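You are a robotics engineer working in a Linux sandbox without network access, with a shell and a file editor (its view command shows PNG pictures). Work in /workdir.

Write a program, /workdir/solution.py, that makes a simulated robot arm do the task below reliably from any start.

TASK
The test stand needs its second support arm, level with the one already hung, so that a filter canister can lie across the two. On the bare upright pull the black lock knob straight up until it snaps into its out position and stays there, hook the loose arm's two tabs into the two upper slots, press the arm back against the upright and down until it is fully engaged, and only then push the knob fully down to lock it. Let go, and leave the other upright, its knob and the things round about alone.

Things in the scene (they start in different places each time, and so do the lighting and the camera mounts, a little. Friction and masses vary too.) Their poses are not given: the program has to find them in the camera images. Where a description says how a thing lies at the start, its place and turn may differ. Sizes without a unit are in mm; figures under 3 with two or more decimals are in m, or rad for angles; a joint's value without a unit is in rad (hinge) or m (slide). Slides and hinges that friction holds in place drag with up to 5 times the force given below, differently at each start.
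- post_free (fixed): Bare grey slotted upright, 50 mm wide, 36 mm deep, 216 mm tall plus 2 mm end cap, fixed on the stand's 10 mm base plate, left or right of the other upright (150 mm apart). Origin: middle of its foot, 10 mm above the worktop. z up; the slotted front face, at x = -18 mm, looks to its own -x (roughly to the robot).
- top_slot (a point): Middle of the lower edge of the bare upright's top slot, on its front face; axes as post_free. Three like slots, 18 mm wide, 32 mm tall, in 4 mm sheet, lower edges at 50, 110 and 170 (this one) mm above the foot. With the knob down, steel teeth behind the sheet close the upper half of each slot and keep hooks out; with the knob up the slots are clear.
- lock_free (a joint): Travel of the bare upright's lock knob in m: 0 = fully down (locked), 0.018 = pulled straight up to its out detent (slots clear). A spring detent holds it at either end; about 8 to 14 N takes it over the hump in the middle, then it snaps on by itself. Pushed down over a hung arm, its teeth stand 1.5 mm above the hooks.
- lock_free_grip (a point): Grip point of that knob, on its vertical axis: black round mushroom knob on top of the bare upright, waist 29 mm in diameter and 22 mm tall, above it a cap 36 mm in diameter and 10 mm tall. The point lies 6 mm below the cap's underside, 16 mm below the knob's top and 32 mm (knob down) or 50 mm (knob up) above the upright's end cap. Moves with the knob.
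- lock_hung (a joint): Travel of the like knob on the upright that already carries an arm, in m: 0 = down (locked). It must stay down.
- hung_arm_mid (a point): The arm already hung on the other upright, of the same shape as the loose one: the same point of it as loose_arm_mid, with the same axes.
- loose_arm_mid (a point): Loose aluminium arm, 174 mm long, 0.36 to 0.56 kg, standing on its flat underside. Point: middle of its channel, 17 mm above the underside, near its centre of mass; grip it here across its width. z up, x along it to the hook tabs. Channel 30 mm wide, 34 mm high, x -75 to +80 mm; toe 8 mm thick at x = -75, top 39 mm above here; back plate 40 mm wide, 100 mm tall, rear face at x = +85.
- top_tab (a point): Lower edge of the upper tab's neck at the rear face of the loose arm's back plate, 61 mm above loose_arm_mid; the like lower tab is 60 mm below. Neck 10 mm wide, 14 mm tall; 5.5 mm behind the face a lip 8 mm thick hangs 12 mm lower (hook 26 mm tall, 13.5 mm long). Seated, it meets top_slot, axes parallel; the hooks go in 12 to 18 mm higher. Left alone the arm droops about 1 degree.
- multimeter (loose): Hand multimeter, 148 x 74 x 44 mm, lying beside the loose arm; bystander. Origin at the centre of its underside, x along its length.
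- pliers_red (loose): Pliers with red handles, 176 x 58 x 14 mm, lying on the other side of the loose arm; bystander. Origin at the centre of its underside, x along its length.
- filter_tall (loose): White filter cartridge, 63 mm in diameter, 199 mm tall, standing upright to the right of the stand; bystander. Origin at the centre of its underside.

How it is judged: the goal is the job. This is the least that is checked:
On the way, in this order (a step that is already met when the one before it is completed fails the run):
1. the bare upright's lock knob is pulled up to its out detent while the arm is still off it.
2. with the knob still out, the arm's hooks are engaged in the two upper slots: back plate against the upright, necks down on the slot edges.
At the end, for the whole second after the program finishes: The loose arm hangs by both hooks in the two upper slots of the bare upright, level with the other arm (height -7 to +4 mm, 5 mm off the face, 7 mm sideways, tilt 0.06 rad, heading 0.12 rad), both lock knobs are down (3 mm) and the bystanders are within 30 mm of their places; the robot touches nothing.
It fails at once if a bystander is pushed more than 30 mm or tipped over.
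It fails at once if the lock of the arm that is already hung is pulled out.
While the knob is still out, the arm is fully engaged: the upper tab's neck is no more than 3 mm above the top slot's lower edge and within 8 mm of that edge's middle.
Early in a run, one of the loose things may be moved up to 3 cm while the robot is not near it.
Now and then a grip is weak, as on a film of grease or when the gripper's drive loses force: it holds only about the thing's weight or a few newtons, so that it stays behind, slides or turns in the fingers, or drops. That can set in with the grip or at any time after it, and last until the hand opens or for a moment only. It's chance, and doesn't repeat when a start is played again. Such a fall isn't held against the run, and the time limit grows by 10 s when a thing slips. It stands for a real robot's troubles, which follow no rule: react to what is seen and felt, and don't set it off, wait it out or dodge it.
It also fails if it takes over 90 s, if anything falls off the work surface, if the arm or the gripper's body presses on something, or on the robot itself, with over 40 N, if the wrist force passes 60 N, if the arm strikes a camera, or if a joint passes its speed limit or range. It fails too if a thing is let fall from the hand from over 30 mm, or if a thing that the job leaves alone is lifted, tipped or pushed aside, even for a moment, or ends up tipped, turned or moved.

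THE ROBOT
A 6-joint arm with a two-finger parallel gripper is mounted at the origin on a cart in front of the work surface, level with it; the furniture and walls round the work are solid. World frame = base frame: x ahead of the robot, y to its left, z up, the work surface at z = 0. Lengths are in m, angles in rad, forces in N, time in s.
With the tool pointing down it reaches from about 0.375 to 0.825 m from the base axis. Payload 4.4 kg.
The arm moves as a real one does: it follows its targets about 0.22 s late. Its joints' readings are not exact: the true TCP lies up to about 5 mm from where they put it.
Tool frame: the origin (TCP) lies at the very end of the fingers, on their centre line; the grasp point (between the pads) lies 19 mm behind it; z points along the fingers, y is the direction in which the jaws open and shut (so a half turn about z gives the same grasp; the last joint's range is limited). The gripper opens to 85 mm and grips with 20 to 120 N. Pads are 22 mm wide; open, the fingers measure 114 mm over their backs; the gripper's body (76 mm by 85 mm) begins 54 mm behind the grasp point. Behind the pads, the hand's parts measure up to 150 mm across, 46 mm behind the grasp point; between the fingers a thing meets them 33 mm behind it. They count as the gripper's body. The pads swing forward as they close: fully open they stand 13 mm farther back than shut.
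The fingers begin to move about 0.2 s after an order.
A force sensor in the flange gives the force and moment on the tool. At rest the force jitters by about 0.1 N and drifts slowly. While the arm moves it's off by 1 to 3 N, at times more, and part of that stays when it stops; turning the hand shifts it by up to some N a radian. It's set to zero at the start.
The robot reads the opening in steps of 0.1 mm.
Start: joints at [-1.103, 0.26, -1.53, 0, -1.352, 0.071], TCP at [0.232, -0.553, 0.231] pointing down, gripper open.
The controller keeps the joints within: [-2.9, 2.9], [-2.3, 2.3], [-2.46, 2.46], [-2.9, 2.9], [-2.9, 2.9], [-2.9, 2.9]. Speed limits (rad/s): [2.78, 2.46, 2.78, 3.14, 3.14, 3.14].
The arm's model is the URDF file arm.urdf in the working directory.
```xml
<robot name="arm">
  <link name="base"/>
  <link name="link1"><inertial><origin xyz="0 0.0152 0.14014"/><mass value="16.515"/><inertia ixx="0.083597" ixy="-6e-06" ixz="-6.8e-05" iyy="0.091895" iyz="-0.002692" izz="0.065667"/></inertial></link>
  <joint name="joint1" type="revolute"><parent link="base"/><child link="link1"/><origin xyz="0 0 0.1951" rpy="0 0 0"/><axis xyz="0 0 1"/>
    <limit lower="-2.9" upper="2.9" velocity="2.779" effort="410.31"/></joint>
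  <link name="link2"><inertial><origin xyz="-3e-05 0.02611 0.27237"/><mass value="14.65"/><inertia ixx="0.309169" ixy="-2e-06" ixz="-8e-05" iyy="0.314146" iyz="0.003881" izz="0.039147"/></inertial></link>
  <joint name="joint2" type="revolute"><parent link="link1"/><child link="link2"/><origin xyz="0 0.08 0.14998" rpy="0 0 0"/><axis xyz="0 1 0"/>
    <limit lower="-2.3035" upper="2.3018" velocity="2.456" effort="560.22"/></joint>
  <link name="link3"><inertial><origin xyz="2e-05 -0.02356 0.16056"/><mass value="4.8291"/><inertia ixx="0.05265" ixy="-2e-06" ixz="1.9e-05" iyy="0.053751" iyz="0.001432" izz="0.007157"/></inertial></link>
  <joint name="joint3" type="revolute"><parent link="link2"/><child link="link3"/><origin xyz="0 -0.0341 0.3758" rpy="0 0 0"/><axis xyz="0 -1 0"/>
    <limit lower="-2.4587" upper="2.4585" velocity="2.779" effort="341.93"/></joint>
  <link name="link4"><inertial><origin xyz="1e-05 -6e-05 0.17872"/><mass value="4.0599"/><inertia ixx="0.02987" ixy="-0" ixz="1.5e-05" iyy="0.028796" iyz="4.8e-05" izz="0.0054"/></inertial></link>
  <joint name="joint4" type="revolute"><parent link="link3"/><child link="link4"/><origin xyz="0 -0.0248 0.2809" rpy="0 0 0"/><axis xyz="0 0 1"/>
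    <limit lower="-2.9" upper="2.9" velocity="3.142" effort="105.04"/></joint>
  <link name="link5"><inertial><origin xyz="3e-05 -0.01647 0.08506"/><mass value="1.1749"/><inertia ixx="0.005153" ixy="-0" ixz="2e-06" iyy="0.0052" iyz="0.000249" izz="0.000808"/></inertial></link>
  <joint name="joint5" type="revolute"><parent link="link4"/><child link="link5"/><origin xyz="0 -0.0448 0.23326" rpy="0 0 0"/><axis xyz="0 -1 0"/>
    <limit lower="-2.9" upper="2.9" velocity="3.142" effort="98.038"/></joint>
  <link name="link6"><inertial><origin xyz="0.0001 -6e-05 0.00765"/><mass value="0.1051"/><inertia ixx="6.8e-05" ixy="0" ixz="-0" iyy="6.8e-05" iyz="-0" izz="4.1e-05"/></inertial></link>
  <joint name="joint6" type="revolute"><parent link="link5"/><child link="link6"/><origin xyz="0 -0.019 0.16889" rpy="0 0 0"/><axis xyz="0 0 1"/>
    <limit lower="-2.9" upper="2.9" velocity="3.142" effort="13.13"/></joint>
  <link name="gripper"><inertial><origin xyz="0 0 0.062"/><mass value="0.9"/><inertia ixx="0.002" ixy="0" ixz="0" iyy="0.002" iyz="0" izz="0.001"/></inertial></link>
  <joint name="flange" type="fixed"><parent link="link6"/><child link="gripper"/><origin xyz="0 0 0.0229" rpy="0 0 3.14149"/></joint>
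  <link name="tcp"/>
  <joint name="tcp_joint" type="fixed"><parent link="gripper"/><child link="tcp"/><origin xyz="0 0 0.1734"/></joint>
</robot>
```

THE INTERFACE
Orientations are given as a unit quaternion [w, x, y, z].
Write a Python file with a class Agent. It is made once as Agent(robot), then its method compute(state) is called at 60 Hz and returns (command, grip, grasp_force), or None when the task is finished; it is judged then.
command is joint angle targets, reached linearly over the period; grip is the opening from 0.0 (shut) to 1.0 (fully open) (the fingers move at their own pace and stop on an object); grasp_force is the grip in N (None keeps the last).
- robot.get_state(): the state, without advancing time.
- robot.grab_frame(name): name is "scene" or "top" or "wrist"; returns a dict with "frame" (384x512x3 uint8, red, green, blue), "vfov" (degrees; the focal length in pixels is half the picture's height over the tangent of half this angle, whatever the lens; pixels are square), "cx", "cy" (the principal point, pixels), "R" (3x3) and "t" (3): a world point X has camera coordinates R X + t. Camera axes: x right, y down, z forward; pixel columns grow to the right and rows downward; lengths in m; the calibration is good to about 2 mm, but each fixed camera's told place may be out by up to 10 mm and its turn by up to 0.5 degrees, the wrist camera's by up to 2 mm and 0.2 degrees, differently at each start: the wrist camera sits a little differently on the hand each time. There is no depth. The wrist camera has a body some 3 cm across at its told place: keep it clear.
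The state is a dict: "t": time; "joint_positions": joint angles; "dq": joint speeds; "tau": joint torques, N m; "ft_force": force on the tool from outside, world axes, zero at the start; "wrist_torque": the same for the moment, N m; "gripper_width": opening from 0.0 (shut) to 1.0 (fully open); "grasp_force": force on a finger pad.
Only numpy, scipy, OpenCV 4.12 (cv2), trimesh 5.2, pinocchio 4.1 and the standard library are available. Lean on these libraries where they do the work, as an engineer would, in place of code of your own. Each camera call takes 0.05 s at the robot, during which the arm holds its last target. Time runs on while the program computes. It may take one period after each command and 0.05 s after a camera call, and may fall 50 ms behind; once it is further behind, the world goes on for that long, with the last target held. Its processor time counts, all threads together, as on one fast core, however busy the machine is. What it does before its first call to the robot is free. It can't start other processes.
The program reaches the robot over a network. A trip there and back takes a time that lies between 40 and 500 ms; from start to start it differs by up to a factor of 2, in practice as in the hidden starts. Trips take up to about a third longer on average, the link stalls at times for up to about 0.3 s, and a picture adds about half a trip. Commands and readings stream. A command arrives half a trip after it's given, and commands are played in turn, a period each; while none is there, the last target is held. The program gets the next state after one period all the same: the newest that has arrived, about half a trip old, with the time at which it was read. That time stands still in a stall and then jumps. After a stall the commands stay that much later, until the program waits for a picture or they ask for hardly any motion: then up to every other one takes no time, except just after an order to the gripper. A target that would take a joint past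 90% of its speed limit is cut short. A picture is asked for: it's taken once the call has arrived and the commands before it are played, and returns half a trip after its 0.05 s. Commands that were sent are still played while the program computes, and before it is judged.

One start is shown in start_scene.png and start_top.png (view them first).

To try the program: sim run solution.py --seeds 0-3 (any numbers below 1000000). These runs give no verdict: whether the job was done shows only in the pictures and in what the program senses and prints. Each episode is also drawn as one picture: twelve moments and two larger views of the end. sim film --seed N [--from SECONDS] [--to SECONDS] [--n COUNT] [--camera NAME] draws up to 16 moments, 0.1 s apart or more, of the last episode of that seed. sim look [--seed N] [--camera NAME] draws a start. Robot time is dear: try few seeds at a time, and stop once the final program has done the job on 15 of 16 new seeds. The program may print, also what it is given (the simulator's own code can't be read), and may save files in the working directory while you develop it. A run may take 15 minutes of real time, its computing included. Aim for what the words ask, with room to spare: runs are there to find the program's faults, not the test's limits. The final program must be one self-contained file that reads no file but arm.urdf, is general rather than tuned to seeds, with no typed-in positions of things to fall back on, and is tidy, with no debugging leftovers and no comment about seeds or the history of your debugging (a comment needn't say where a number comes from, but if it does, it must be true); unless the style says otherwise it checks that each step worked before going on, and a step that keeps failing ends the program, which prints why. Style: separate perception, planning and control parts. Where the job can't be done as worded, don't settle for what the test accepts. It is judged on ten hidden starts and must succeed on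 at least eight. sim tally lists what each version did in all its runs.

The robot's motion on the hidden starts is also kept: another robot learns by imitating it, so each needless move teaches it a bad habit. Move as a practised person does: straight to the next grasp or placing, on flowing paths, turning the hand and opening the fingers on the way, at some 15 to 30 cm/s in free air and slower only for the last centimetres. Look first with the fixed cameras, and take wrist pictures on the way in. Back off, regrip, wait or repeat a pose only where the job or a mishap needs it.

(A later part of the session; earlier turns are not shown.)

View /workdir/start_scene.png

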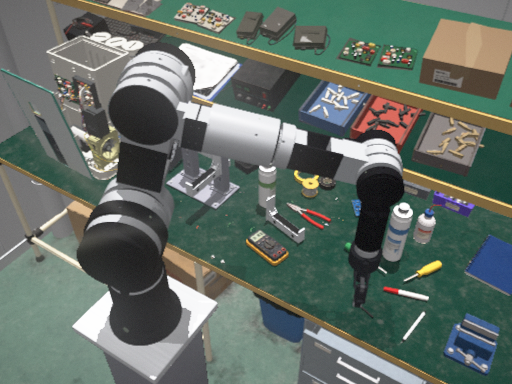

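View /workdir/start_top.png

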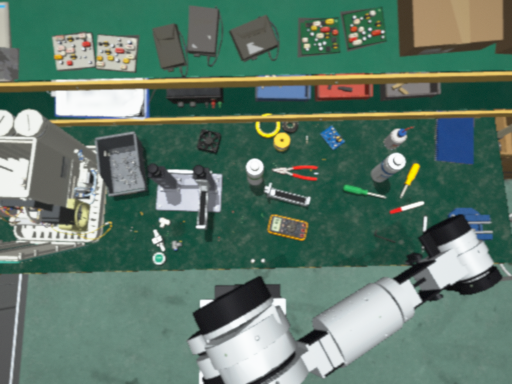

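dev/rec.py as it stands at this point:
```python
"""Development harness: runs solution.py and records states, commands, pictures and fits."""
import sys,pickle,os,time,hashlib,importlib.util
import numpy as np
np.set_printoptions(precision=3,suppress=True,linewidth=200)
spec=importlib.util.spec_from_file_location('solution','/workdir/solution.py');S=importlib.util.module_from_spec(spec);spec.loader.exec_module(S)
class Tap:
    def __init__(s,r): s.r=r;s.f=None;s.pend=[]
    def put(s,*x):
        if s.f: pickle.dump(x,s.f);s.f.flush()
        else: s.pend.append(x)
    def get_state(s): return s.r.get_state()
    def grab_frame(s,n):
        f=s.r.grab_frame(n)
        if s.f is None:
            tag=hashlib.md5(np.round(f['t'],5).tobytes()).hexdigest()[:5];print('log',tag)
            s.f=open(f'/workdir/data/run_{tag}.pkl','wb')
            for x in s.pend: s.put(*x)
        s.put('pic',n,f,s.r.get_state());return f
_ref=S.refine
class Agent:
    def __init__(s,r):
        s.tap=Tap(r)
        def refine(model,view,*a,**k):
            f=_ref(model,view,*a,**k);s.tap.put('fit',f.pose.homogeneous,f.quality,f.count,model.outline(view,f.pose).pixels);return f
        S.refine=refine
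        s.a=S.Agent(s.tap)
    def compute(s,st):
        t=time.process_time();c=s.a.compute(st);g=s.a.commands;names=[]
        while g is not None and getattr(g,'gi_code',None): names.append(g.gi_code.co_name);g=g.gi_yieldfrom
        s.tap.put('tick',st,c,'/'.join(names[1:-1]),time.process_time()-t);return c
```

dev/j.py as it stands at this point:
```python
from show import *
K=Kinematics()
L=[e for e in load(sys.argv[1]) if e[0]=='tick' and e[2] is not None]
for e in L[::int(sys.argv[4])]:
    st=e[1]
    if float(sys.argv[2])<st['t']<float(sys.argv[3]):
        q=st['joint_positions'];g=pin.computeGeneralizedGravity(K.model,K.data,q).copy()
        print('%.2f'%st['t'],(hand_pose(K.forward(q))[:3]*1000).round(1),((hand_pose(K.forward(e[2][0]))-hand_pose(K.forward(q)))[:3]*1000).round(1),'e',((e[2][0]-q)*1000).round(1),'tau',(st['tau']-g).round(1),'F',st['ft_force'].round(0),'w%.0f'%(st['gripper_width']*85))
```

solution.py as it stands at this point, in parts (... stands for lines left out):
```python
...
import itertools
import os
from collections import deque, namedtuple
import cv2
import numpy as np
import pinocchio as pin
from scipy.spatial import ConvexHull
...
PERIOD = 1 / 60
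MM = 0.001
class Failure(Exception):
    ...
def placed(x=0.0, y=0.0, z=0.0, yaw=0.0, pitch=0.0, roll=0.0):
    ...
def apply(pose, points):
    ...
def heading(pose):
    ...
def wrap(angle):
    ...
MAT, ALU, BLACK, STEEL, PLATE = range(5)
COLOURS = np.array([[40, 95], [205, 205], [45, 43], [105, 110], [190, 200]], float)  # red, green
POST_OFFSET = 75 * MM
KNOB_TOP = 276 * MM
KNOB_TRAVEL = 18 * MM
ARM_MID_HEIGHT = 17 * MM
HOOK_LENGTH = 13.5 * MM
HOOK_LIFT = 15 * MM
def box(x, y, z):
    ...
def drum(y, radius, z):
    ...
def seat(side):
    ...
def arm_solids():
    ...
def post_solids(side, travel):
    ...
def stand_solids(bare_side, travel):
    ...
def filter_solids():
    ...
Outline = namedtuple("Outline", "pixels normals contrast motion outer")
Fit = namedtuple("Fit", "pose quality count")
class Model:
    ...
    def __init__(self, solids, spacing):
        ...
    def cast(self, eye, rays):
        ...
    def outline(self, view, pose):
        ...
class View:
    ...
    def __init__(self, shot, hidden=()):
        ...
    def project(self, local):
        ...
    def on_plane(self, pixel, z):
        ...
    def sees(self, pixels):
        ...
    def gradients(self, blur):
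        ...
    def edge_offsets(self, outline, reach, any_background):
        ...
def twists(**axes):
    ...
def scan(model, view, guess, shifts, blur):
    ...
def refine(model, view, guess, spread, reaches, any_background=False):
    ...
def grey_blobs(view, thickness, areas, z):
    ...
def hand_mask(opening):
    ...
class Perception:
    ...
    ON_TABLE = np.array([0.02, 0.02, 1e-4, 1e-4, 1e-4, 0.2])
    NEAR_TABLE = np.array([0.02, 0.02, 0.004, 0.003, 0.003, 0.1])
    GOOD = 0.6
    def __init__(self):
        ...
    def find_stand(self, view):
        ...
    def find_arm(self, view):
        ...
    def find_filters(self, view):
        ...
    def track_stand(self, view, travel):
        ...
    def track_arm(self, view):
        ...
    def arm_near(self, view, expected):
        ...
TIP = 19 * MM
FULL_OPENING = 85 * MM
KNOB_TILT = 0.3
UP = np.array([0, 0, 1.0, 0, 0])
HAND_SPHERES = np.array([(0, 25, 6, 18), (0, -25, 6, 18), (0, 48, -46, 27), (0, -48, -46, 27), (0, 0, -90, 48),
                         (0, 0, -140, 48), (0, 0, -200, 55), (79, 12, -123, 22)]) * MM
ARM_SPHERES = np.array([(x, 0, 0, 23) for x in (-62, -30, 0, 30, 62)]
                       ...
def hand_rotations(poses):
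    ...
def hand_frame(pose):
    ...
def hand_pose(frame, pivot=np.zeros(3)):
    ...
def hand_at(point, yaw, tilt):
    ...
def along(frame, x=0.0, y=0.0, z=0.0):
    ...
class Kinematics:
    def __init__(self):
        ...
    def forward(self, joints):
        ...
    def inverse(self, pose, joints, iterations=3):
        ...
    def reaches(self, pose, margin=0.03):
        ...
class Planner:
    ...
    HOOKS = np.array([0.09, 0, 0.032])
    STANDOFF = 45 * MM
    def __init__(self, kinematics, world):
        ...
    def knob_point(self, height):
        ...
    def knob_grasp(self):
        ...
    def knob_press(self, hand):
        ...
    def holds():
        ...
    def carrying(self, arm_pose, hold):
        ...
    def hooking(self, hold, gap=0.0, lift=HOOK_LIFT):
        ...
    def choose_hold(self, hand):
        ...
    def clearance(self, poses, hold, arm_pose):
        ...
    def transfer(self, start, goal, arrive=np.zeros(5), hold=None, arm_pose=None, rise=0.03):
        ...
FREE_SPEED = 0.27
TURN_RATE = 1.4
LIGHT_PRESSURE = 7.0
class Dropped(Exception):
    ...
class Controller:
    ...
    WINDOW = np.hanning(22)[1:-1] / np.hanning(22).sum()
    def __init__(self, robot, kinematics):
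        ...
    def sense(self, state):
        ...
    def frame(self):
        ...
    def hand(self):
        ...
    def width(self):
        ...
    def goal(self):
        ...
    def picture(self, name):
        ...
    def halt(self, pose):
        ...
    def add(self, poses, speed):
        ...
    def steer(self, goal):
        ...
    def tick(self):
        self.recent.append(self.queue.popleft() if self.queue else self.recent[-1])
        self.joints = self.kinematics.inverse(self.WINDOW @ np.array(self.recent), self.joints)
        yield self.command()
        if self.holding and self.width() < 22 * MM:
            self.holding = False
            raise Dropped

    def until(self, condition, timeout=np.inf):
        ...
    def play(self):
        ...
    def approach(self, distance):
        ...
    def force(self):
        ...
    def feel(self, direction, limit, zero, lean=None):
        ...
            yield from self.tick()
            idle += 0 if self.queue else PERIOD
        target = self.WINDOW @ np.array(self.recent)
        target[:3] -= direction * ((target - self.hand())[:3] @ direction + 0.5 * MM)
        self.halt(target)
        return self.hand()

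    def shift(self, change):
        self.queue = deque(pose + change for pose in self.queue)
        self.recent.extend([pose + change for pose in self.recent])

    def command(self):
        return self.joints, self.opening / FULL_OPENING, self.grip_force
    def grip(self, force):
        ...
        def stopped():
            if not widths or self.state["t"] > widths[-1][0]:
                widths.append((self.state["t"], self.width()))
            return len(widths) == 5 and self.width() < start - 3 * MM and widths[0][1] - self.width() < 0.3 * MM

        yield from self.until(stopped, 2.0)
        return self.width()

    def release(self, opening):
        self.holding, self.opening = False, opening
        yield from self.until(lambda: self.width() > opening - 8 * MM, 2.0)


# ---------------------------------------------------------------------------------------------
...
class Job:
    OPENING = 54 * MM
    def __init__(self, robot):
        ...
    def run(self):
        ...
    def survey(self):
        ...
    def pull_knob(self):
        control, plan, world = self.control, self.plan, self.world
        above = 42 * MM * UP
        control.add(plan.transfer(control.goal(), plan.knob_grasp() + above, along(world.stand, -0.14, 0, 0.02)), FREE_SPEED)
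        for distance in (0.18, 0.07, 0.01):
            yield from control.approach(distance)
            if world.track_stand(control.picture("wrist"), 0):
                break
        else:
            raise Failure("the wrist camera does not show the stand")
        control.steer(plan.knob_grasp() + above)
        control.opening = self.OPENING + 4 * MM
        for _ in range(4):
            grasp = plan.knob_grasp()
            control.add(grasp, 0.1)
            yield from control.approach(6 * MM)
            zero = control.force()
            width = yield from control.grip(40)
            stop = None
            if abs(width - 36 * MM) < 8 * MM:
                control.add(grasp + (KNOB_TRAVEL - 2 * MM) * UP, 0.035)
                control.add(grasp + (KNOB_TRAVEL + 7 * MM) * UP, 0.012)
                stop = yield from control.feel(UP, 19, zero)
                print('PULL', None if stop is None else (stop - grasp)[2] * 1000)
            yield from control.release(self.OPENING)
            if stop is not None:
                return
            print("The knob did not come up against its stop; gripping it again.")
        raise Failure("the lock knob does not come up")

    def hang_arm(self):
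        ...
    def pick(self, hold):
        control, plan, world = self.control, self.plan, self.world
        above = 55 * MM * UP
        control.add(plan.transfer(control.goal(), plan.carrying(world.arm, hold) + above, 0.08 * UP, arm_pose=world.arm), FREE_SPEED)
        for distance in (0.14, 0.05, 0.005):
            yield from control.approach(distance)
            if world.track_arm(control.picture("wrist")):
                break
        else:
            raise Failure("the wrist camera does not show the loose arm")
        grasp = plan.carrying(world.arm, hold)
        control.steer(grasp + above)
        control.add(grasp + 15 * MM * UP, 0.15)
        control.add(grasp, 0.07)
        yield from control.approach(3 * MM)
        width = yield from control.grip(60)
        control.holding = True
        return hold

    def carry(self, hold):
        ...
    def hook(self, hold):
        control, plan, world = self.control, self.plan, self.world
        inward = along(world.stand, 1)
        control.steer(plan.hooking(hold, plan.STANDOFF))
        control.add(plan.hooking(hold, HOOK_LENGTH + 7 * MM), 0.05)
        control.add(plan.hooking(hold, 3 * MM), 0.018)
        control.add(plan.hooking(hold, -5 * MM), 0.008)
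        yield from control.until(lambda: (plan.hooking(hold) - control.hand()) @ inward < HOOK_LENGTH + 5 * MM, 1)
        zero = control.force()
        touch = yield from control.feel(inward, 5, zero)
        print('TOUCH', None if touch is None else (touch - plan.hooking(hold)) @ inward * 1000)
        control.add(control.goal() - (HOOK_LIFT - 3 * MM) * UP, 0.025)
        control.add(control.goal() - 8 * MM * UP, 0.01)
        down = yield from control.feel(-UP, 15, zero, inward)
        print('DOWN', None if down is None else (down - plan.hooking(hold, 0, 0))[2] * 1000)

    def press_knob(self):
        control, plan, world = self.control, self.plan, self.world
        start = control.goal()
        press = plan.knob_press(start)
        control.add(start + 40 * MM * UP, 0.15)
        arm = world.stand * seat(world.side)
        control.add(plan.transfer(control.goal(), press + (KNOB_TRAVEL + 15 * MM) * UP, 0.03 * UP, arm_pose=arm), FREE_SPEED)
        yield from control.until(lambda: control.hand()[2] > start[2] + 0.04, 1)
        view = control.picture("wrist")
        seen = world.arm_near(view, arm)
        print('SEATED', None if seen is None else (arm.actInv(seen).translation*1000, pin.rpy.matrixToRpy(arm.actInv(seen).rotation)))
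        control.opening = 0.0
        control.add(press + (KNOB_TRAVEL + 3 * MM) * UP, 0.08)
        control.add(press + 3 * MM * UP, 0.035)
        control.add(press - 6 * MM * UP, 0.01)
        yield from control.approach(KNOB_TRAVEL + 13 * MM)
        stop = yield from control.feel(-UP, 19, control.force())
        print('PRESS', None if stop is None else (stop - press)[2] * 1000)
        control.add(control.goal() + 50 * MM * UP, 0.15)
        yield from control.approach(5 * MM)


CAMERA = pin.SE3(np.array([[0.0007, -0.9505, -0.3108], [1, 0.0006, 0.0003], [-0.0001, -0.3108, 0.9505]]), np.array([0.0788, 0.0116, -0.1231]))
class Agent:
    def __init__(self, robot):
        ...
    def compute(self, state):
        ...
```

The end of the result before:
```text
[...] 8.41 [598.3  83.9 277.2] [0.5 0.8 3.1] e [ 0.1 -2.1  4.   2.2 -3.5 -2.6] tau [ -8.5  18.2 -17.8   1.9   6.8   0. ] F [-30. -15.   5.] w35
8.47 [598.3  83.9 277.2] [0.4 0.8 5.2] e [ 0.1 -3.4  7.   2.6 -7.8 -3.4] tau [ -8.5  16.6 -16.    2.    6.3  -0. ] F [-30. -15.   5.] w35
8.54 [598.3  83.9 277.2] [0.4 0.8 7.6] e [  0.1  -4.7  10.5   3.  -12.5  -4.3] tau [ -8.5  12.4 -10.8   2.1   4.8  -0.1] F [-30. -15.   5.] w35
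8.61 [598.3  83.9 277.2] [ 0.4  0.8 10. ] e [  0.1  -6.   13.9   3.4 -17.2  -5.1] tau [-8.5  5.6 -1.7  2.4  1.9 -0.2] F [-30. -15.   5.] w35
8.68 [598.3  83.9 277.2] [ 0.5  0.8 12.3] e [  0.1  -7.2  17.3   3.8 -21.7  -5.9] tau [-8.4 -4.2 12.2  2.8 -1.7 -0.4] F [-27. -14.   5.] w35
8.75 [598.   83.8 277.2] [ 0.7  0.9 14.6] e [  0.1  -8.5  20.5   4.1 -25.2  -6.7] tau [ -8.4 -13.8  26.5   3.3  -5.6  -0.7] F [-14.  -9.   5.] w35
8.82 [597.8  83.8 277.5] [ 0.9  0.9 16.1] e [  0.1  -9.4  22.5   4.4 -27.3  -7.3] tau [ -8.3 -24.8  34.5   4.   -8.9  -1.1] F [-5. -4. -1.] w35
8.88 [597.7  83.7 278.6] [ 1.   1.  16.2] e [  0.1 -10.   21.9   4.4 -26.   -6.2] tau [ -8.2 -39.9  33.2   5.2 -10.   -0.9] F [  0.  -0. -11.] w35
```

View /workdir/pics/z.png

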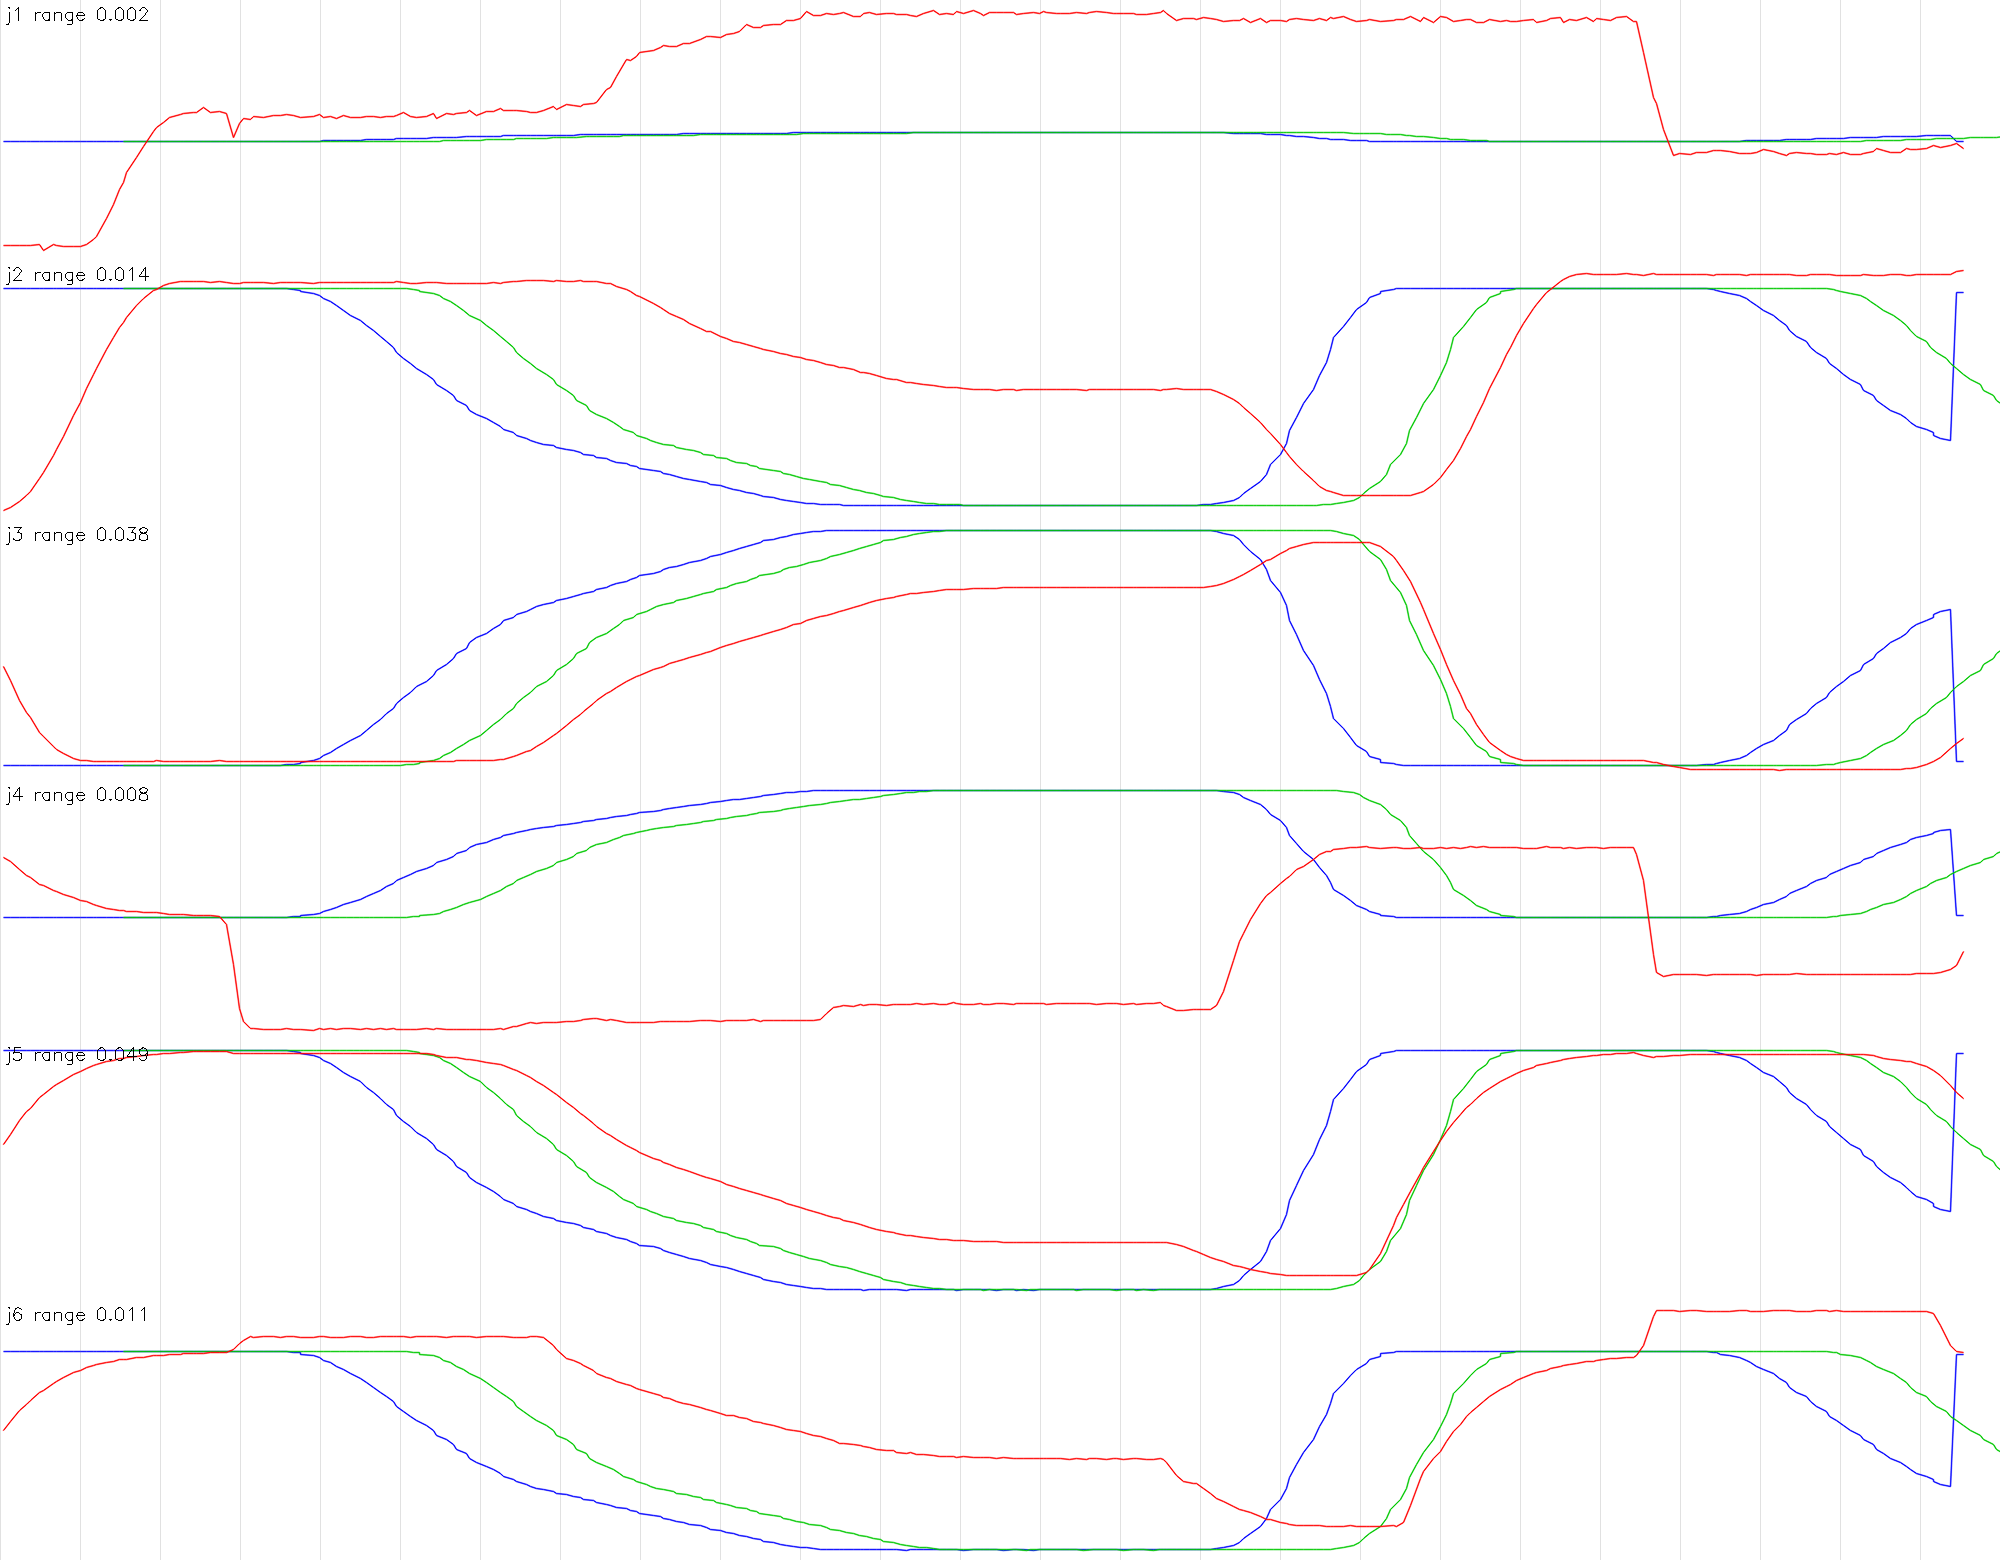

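```bash
cd /workdir; python - <<'E'
s=open('solution.py').read()
def rep(a,b,n=1):
    global s
    assert s.count(a)>=1,a
    s=s.replace(a,b)
a=s.index("    def feel(");b=s.index("    def shift(")
s=s[:a]+'''    def push(self, direction, end, speed, limit, zero, lean=None):
        """Play the queue, then go on at `speed`, until the hand passes the pose `end` (False) or is
        resisted by `limit` newtons (True). In contact the joints stick, so the target may have to lead.

        `zero` is the force reading out of contact. With `lean`, a direction, the hand keeps a light
        pressure that way. The target waits while no new reading arrives.
        """
        stamps = deque(maxlen=4)
        while (end - self.hand()) @ direction > 0:
            load = zero - self.forces[-1]
            if load @ direction[:3] > limit or np.linalg.norm(load) > 45 or (self.target() - end) @ direction > 20 * MM:
                self.stop(direction)
                return True
            stamps.append(self.state["t"])
            if len(stamps) == stamps.maxlen and stamps[0] == stamps[-1]:
                yield self.command()
                continue
            if not self.queue:
                self.queue.append(self.goal() + direction * speed * PERIOD)
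            if lean is not None:
                self.shift(lean * np.clip(0.4 * (LIGHT_PRESSURE - load @ lean[:3]), -10, 2) * MM * PERIOD)
            yield from self.tick()
        return False

    def stop(self, direction):
        """Take the target back to where the hand has got to along a direction."""
        self.halt(self.target() - direction * ((self.target() - self.hand()) @ direction))

    def target(self):
        return self.WINDOW @ np.array(self.recent)

'''+s[b:]
rep("inverse(self.WINDOW @ np.array(self.recent), self.joints)","inverse(self.target(), self.joints)")
a=s.index("        for _ in range(4):\n            grasp");b=s.index("            print(\"The knob did")
s=s[:a]+'''        for attempt, force in enumerate((22, 30, 30, 40)):
            grasp = plan.knob_grasp()
            control.add(grasp, 0.1)
            yield from control.approach(8 * MM)
            zero = control.force()
            width = yield from control.grip(force, 36 * MM)
            is_out = False
            if abs(width - 36 * MM) < 8 * MM:
                if attempt == 0:
                    control.add(grasp + (KNOB_TRAVEL + 2 * MM) * UP, 0.035)
                is_out = ((yield from control.push(UP, grasp + 12 * MM * UP, 0.012, 24, zero))
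                          or (yield from control.push(UP, grasp + (KNOB_TRAVEL + 6 * MM) * UP, 0.012, 11, zero)))
                print('PULL', is_out, (control.hand() - grasp)[2] * 1000)
                control.stop(UP)
            yield from control.release(self.OPENING)
            if is_out:
                return
'''+s[b:]
a=s.index("    def grip(");b=s.index("    def release(")
s=s[:a]+'''    def grip(self, force, size):
        """Shut the fingers, gently as they meet a thing of the given size; return the width at which they stop."""
        self.opening, self.grip_force = size + 5 * MM, force
        readings = deque(maxlen=5)

        def stopped():
            self.opening = max(0.0, self.opening - 0.06 * PERIOD)
            if not readings or self.state["t"] > readings[-1][0]:
                readings.append((self.state["t"], self.width()))
            return len(readings) == 5 and self.width() < size + MM and readings[0][1] - self.width() < 0.3 * MM

        yield from self.until(stopped, 2.0)
        self.opening = 0.0
        return self.width()

'''+s[b:]
rep("control.grip(60)","control.grip(60, 30 * MM)")
a=s.index("        control.add(plan.hooking(hold, -5");b=s.index("    def press_knob")
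s=s[:a]+'''        yield from control.until(lambda: (plan.hooking(hold) - control.hand()) @ inward < HOOK_LENGTH + 5 * MM, 1)
        zero = control.force()
        touch = yield from control.push(inward, plan.hooking(hold, -5 * MM), 0.007, 5, zero)
        print('TOUCH', touch, world.stand.rotation.T @ (control.hand() - plan.hooking(hold))[:3] * 1000)
        down = yield from control.push(-UP, plan.hooking(hold, 0, -5 * MM), 0.015, 18, zero, inward)
        print('DOWN', down, world.stand.rotation.T @ (control.hand() - plan.hooking(hold, 0, 0))[:3] * 1000)

'''+s[b:]
rep("""        control.add(press - 6 * MM * UP, 0.01)
        yield from control.approach(KNOB_TRAVEL + 13 * MM)
        stop = yield from control.feel(-UP, 19, control.force())
        print('PRESS', None if stop is None else (stop - press)[2] * 1000)""","""        yield from control.approach(KNOB_TRAVEL + 4 * MM)
        zero = control.force()
        stop = (yield from control.push(-UP, press + 6 * MM * UP, 0.01, 26, zero)) or (yield from control.push(-UP, press - 6 * MM * UP, 0.01, 10, zero))
        print('PRESS', stop, (control.hand() - press)[2] * 1000)""")
open('solution.py','w').write(s)
E
sim run dev/rec.py --seeds 0; python dev/j.py 56d72 4.2 7.2 5
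```

```text
seed 0: ran (22.19 s, 0.44 s of it while the program computed)
  peaks (forces smoothed over 0.04 s; joint_speed as a share of its limit): {'wrist_N': 59.06, 'joint_speed': 0.25}
  printed:
    log 56d72
    PULL True 19.108790932625517
    INHAND [ 0.255 -0.577  0.463] [ 0.002 -0.004  0.006]
    TOUCH True [-10.881   0.009  -0.016]
    DOWN False [-8.028  1.231 -5.153]
    SEATED None
    PRESS True -0.8803508483517519
    Done: the arm is hung and locked.
seed 0 drawn, picture: /workdir/pics/film_20_0.png
1 run
4.21 [598.9  84.8 287.8] [  0.    0.5 -10.1] e [ 0.9 12.2 -6.6 -1.2 11.2  2.1] tau [ 21.4  54.6 -15.   -6.4   6.4   0.7] F [-9. -3. -3.] w58
4.29 [598.4  84.6 283.3] [ 0.6  0.7 -5.5] e [ 0.9  8.7 -1.5 -0.7  5.8  1.1] tau [ 23.1  42.2 -15.   -6.4   6.5   0.7] F [-10.  -3.  -3.] w58
4.38 [598.7  84.7 280.6] [ 0.3  0.6 -2.9] e [ 0.9  4.6 -0.7 -0.4  2.8  0.6] tau [ 24.8  27.3 -21.4  -6.4   6.4   0.7] F [-10.  -3.  -3.] w58
4.45 [599.   84.8 278.9] [ 0.   0.5 -1.2] e [ 0.9  1.6 -0.7 -0.2  1.5  0.3] tau [ 25.6  20.  -22.7  -6.4   6.4   0.7] F [-9. -3. -3.] w58
4.53 [599.1  85.2 278. ] [-0.1  0.1 -0.2] e [ 0.3 -0.1 -0.7 -0.1  0.7  0.2] tau [ 20.4  20.4 -24.   -6.4   6.5   0.7] F [-9. -3. -3.] w56
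4.62 [599.1  85.5 277.9] [-0.1 -0.2 -0.1] e [-0.2 -0.3 -0.7 -0.1  0.4  0.1] tau [ 19.5  24.2 -25.1  -6.4   6.4   0.7] F [-10.  -3.  -3.] w44
4.71 [599.4  84.  278.3] [-0.4  1.3 -0.5] e [-0.2 -0.3 -0.5  4.9  1.  -1.1] tau [ 20.6  23.7 -23.7   1.5   6.7   0.3] F [-43. -25.  11.] w35
4.79 [599.2  84.  278.1] [-0.3  1.3 -0.3] e [-0.2 -0.3 -0.   5.   0.8 -1.2] tau [ 20.6  23.8 -23.1   0.7   6.8   0.3] F [-39. -22.  23.] w35
4.87 [599.3  84.  278.1] [-0.3  1.3  0.2] e [-0.2 -0.6  0.7  5.1 -0.2 -1.4] tau [ 20.6  23.8 -23.1   0.7   6.8   0.3] F [-39. -22.  23.] w35
4.96 [599.3  84.  278.1] [-0.3  1.3  1.9] e [-0.2 -1.6  3.1  5.4 -3.6 -2. ] tau [ 20.5  23.4 -22.7   0.7   6.7   0.3] F [-39. -22.  23.] w35
5.03 [599.3  84.  278.1] [-0.3  1.3  4.6] e [-0.2 -3.2  7.   5.8 -9.  -3. ] tau [ 20.5  21.2 -20.    0.8   6.    0.3] F [-39. -22.  23.] w35
5.12 [599.3  84.  278.1] [-0.3  1.3  7.6] e [ -0.2  -4.8  11.3   6.3 -14.8  -4.1] tau [ 20.6  13.8 -10.7   1.1   3.1   0.1] F [-40. -22.  23.] w35
5.20 [599.1  83.9 278.1] [-0.1  1.4 10.5] e [ -0.2  -6.4  15.5   6.8 -20.1  -5.1] tau [20.6  4.6  2.   1.5  0.4 -0.1] F [-32. -20.  23.] w35
5.29 [598.8  83.8 278.1] [ 0.1  1.5 13.5] e [ -0.2  -7.9  19.8   7.3 -24.9  -6.1] tau [20.7 -8.3 21.1  2.1 -4.7 -0.4] F [-18. -14.  24.] w35
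5.38 [598.6  83.8 278.4] [ 0.4  1.6 16. ] e [ -0.2  -9.6  22.9   7.6 -28.3  -7.2] tau [ 20.8 -20.5  27.5   2.8  -7.7  -0.8] F [-4. -9. -3.] w35
5.45 [598.4  83.7 279.3] [ 0.6  1.7 17.6] e [ -0.2 -10.8  24.7   7.9 -30.1  -8. ] tau [ 20.8 -31.5  34.3   3.4 -10.   -1.1] F [  4.  -5. -15.] w35
5.53 [598.4  83.6 281. ] [ 0.5  1.7 17.5] e [ -0.3 -11.6  23.5   8.1 -28.5  -7.4] tau [ 20.9 -43.3  31.3   4.1 -10.4  -1. ] F [  3.  -1. -12.] w35
5.62 [598.6  83.5 283.7] [ 0.4  1.8 16. ] e [ -0.3 -11.8  20.    8.1 -24.1  -6.9] tau [ 20.9 -46.7  26.3   4.8  -9.3  -1.1] F [ -3.   5. -10.] w35
5.70 [598.6  83.5 285.9] [ 0.4  1.8 14.7] e [ -0.3 -11.3  17.9   7.9 -21.3  -6.4] tau [ 20.9 -40.9  24.8   4.   -8.5  -1.1] F [-5.  4. -8.] w35
5.79 [598.6  83.5 288.4] [ 0.4  1.9 13.3] e [ -0.2 -10.2  16.2   7.8 -18.9  -6.1] tau [ 21.  -34.3  25.    4.6  -8.1  -1.1] F [-7.  5. -6.] w35
5.88 [598.6  83.5 290.1] [ 0.3  1.9 12.5] e [ -0.3  -9.5  15.6   7.9 -17.9  -5.9] tau [ 19.1 -32.   25.7   4.9  -8.1  -1.1] F [-8.  7. -5.] w35
5.96 [598.6  83.6 291.4] [ 0.4  1.8 12.2] e [ -0.7  -9.2  15.4   8.1 -17.4  -5.9] tau [ 17.1 -32.4  25.9   5.2  -7.9  -1.1] F [-7.  1. -5.] w35
6.04 [598.6  83.6 292.5] [ 0.4  1.8 12.1] e [ -0.8  -9.1  15.2   8.3 -17.1  -5.9] tau [ 18.2 -33.5  25.7   5.5  -7.8  -1.1] F [-8.  2. -4.] w35
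6.12 [598.6  83.5 293.5] [ 0.4  1.8 12.2] e [ -0.7  -9.2  15.3   8.4 -17.1  -5.9] tau [ 18.2 -34.1  25.5   5.7  -7.7  -1.1] F [-9.  4. -3.] w35
6.20 [598.6  83.6 294.5] [ 0.4  1.8 12.1] e [ -0.7  -9.1  15.2   8.2 -17.   -5.9] tau [ 18.2 -34.   25.3   4.8  -7.6  -1.1] F [-9.  2. -2.] w35
6.28 [598.5  83.6 295.7] [ 0.4  1.8 12. ] e [ -0.7  -9.   14.9   8.  -16.3  -5.2] tau [ 17.5 -40.5  29.2   6.3  -8.5  -1.1] F [-6.  1. -1.] w35
6.38 [598.2  83.8 297.2] [ 0.8  1.5 -0.4] e [-0.6 -3.1 -4.2  4.5  9.  -0.2] tau [ 16.8 -45.6  33.9   5.3  -8.3  -1. ] F [ 15. -12. -52.] w35
6.45 [598.1  83.9 297.3] [ 0.9  1.4 -0.5] e [-0.6 -3.  -4.4  4.2  9.5  0.1] tau [ 16.8 -46.6  34.4   5.7  -8.9  -1. ] F [ 19. -13. -54.] w34
6.53 [598.1  83.9 297.3] [ 0.9  1.4 -0.5] e [-0.6 -3.  -4.4  4.2  9.5  0.1] tau [ 16.7 -28.6   3.5   5.   -0.2  -0.6] F [ 19. -13. -54.] w34
6.61 [598.1  83.9 297.5] [ 0.9  1.4 -0.6] e [-0.7 -2.9 -4.6  4.2  9.6  0.3] tau [ 16.7 -21.6 -12.1   4.4   6.   -0.3] F [-10.  -8.  -9.] w36
6.91 [599.8  85.3 297.2] [-0.8  0.1 -0.3] e [-0.7 -2.8 -3.2  2.3  1.8  0.3] tau [ 12.5 -41.  -28.9   6.1   6.5   0.2] F [-10.  -2.  -3.] w54
6.99 [599.2  85.3 296.2] [-0.2 -0.   2.1] e [-0.7 -3.3  0.8  1.8 -1.8 -0.2] tau [ 11.1 -41.6 -24.7   6.4   6.5   0.2] F [-10.  -3.  -3.] w54
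7.08 [598.9  85.4 296.2] [ 0.1 -0.1  8.4] e [ -0.7  -5.1  11.5   2.2 -14.5  -2.4] tau [  9.6 -36.7 -23.5   6.3   6.4   0.3] F [-10.  -3.  -3.] w54
7.17 [598.8  85.5 296.8] [ 0.  -0.5 19.2] e [ -0.8  -8.9  29.2   2.9 -37.1  -4. ] tau [  8.2 -36.6 -13.3   6.4   3.9   0.2] F [-10.  -3.  -3.] w54
```

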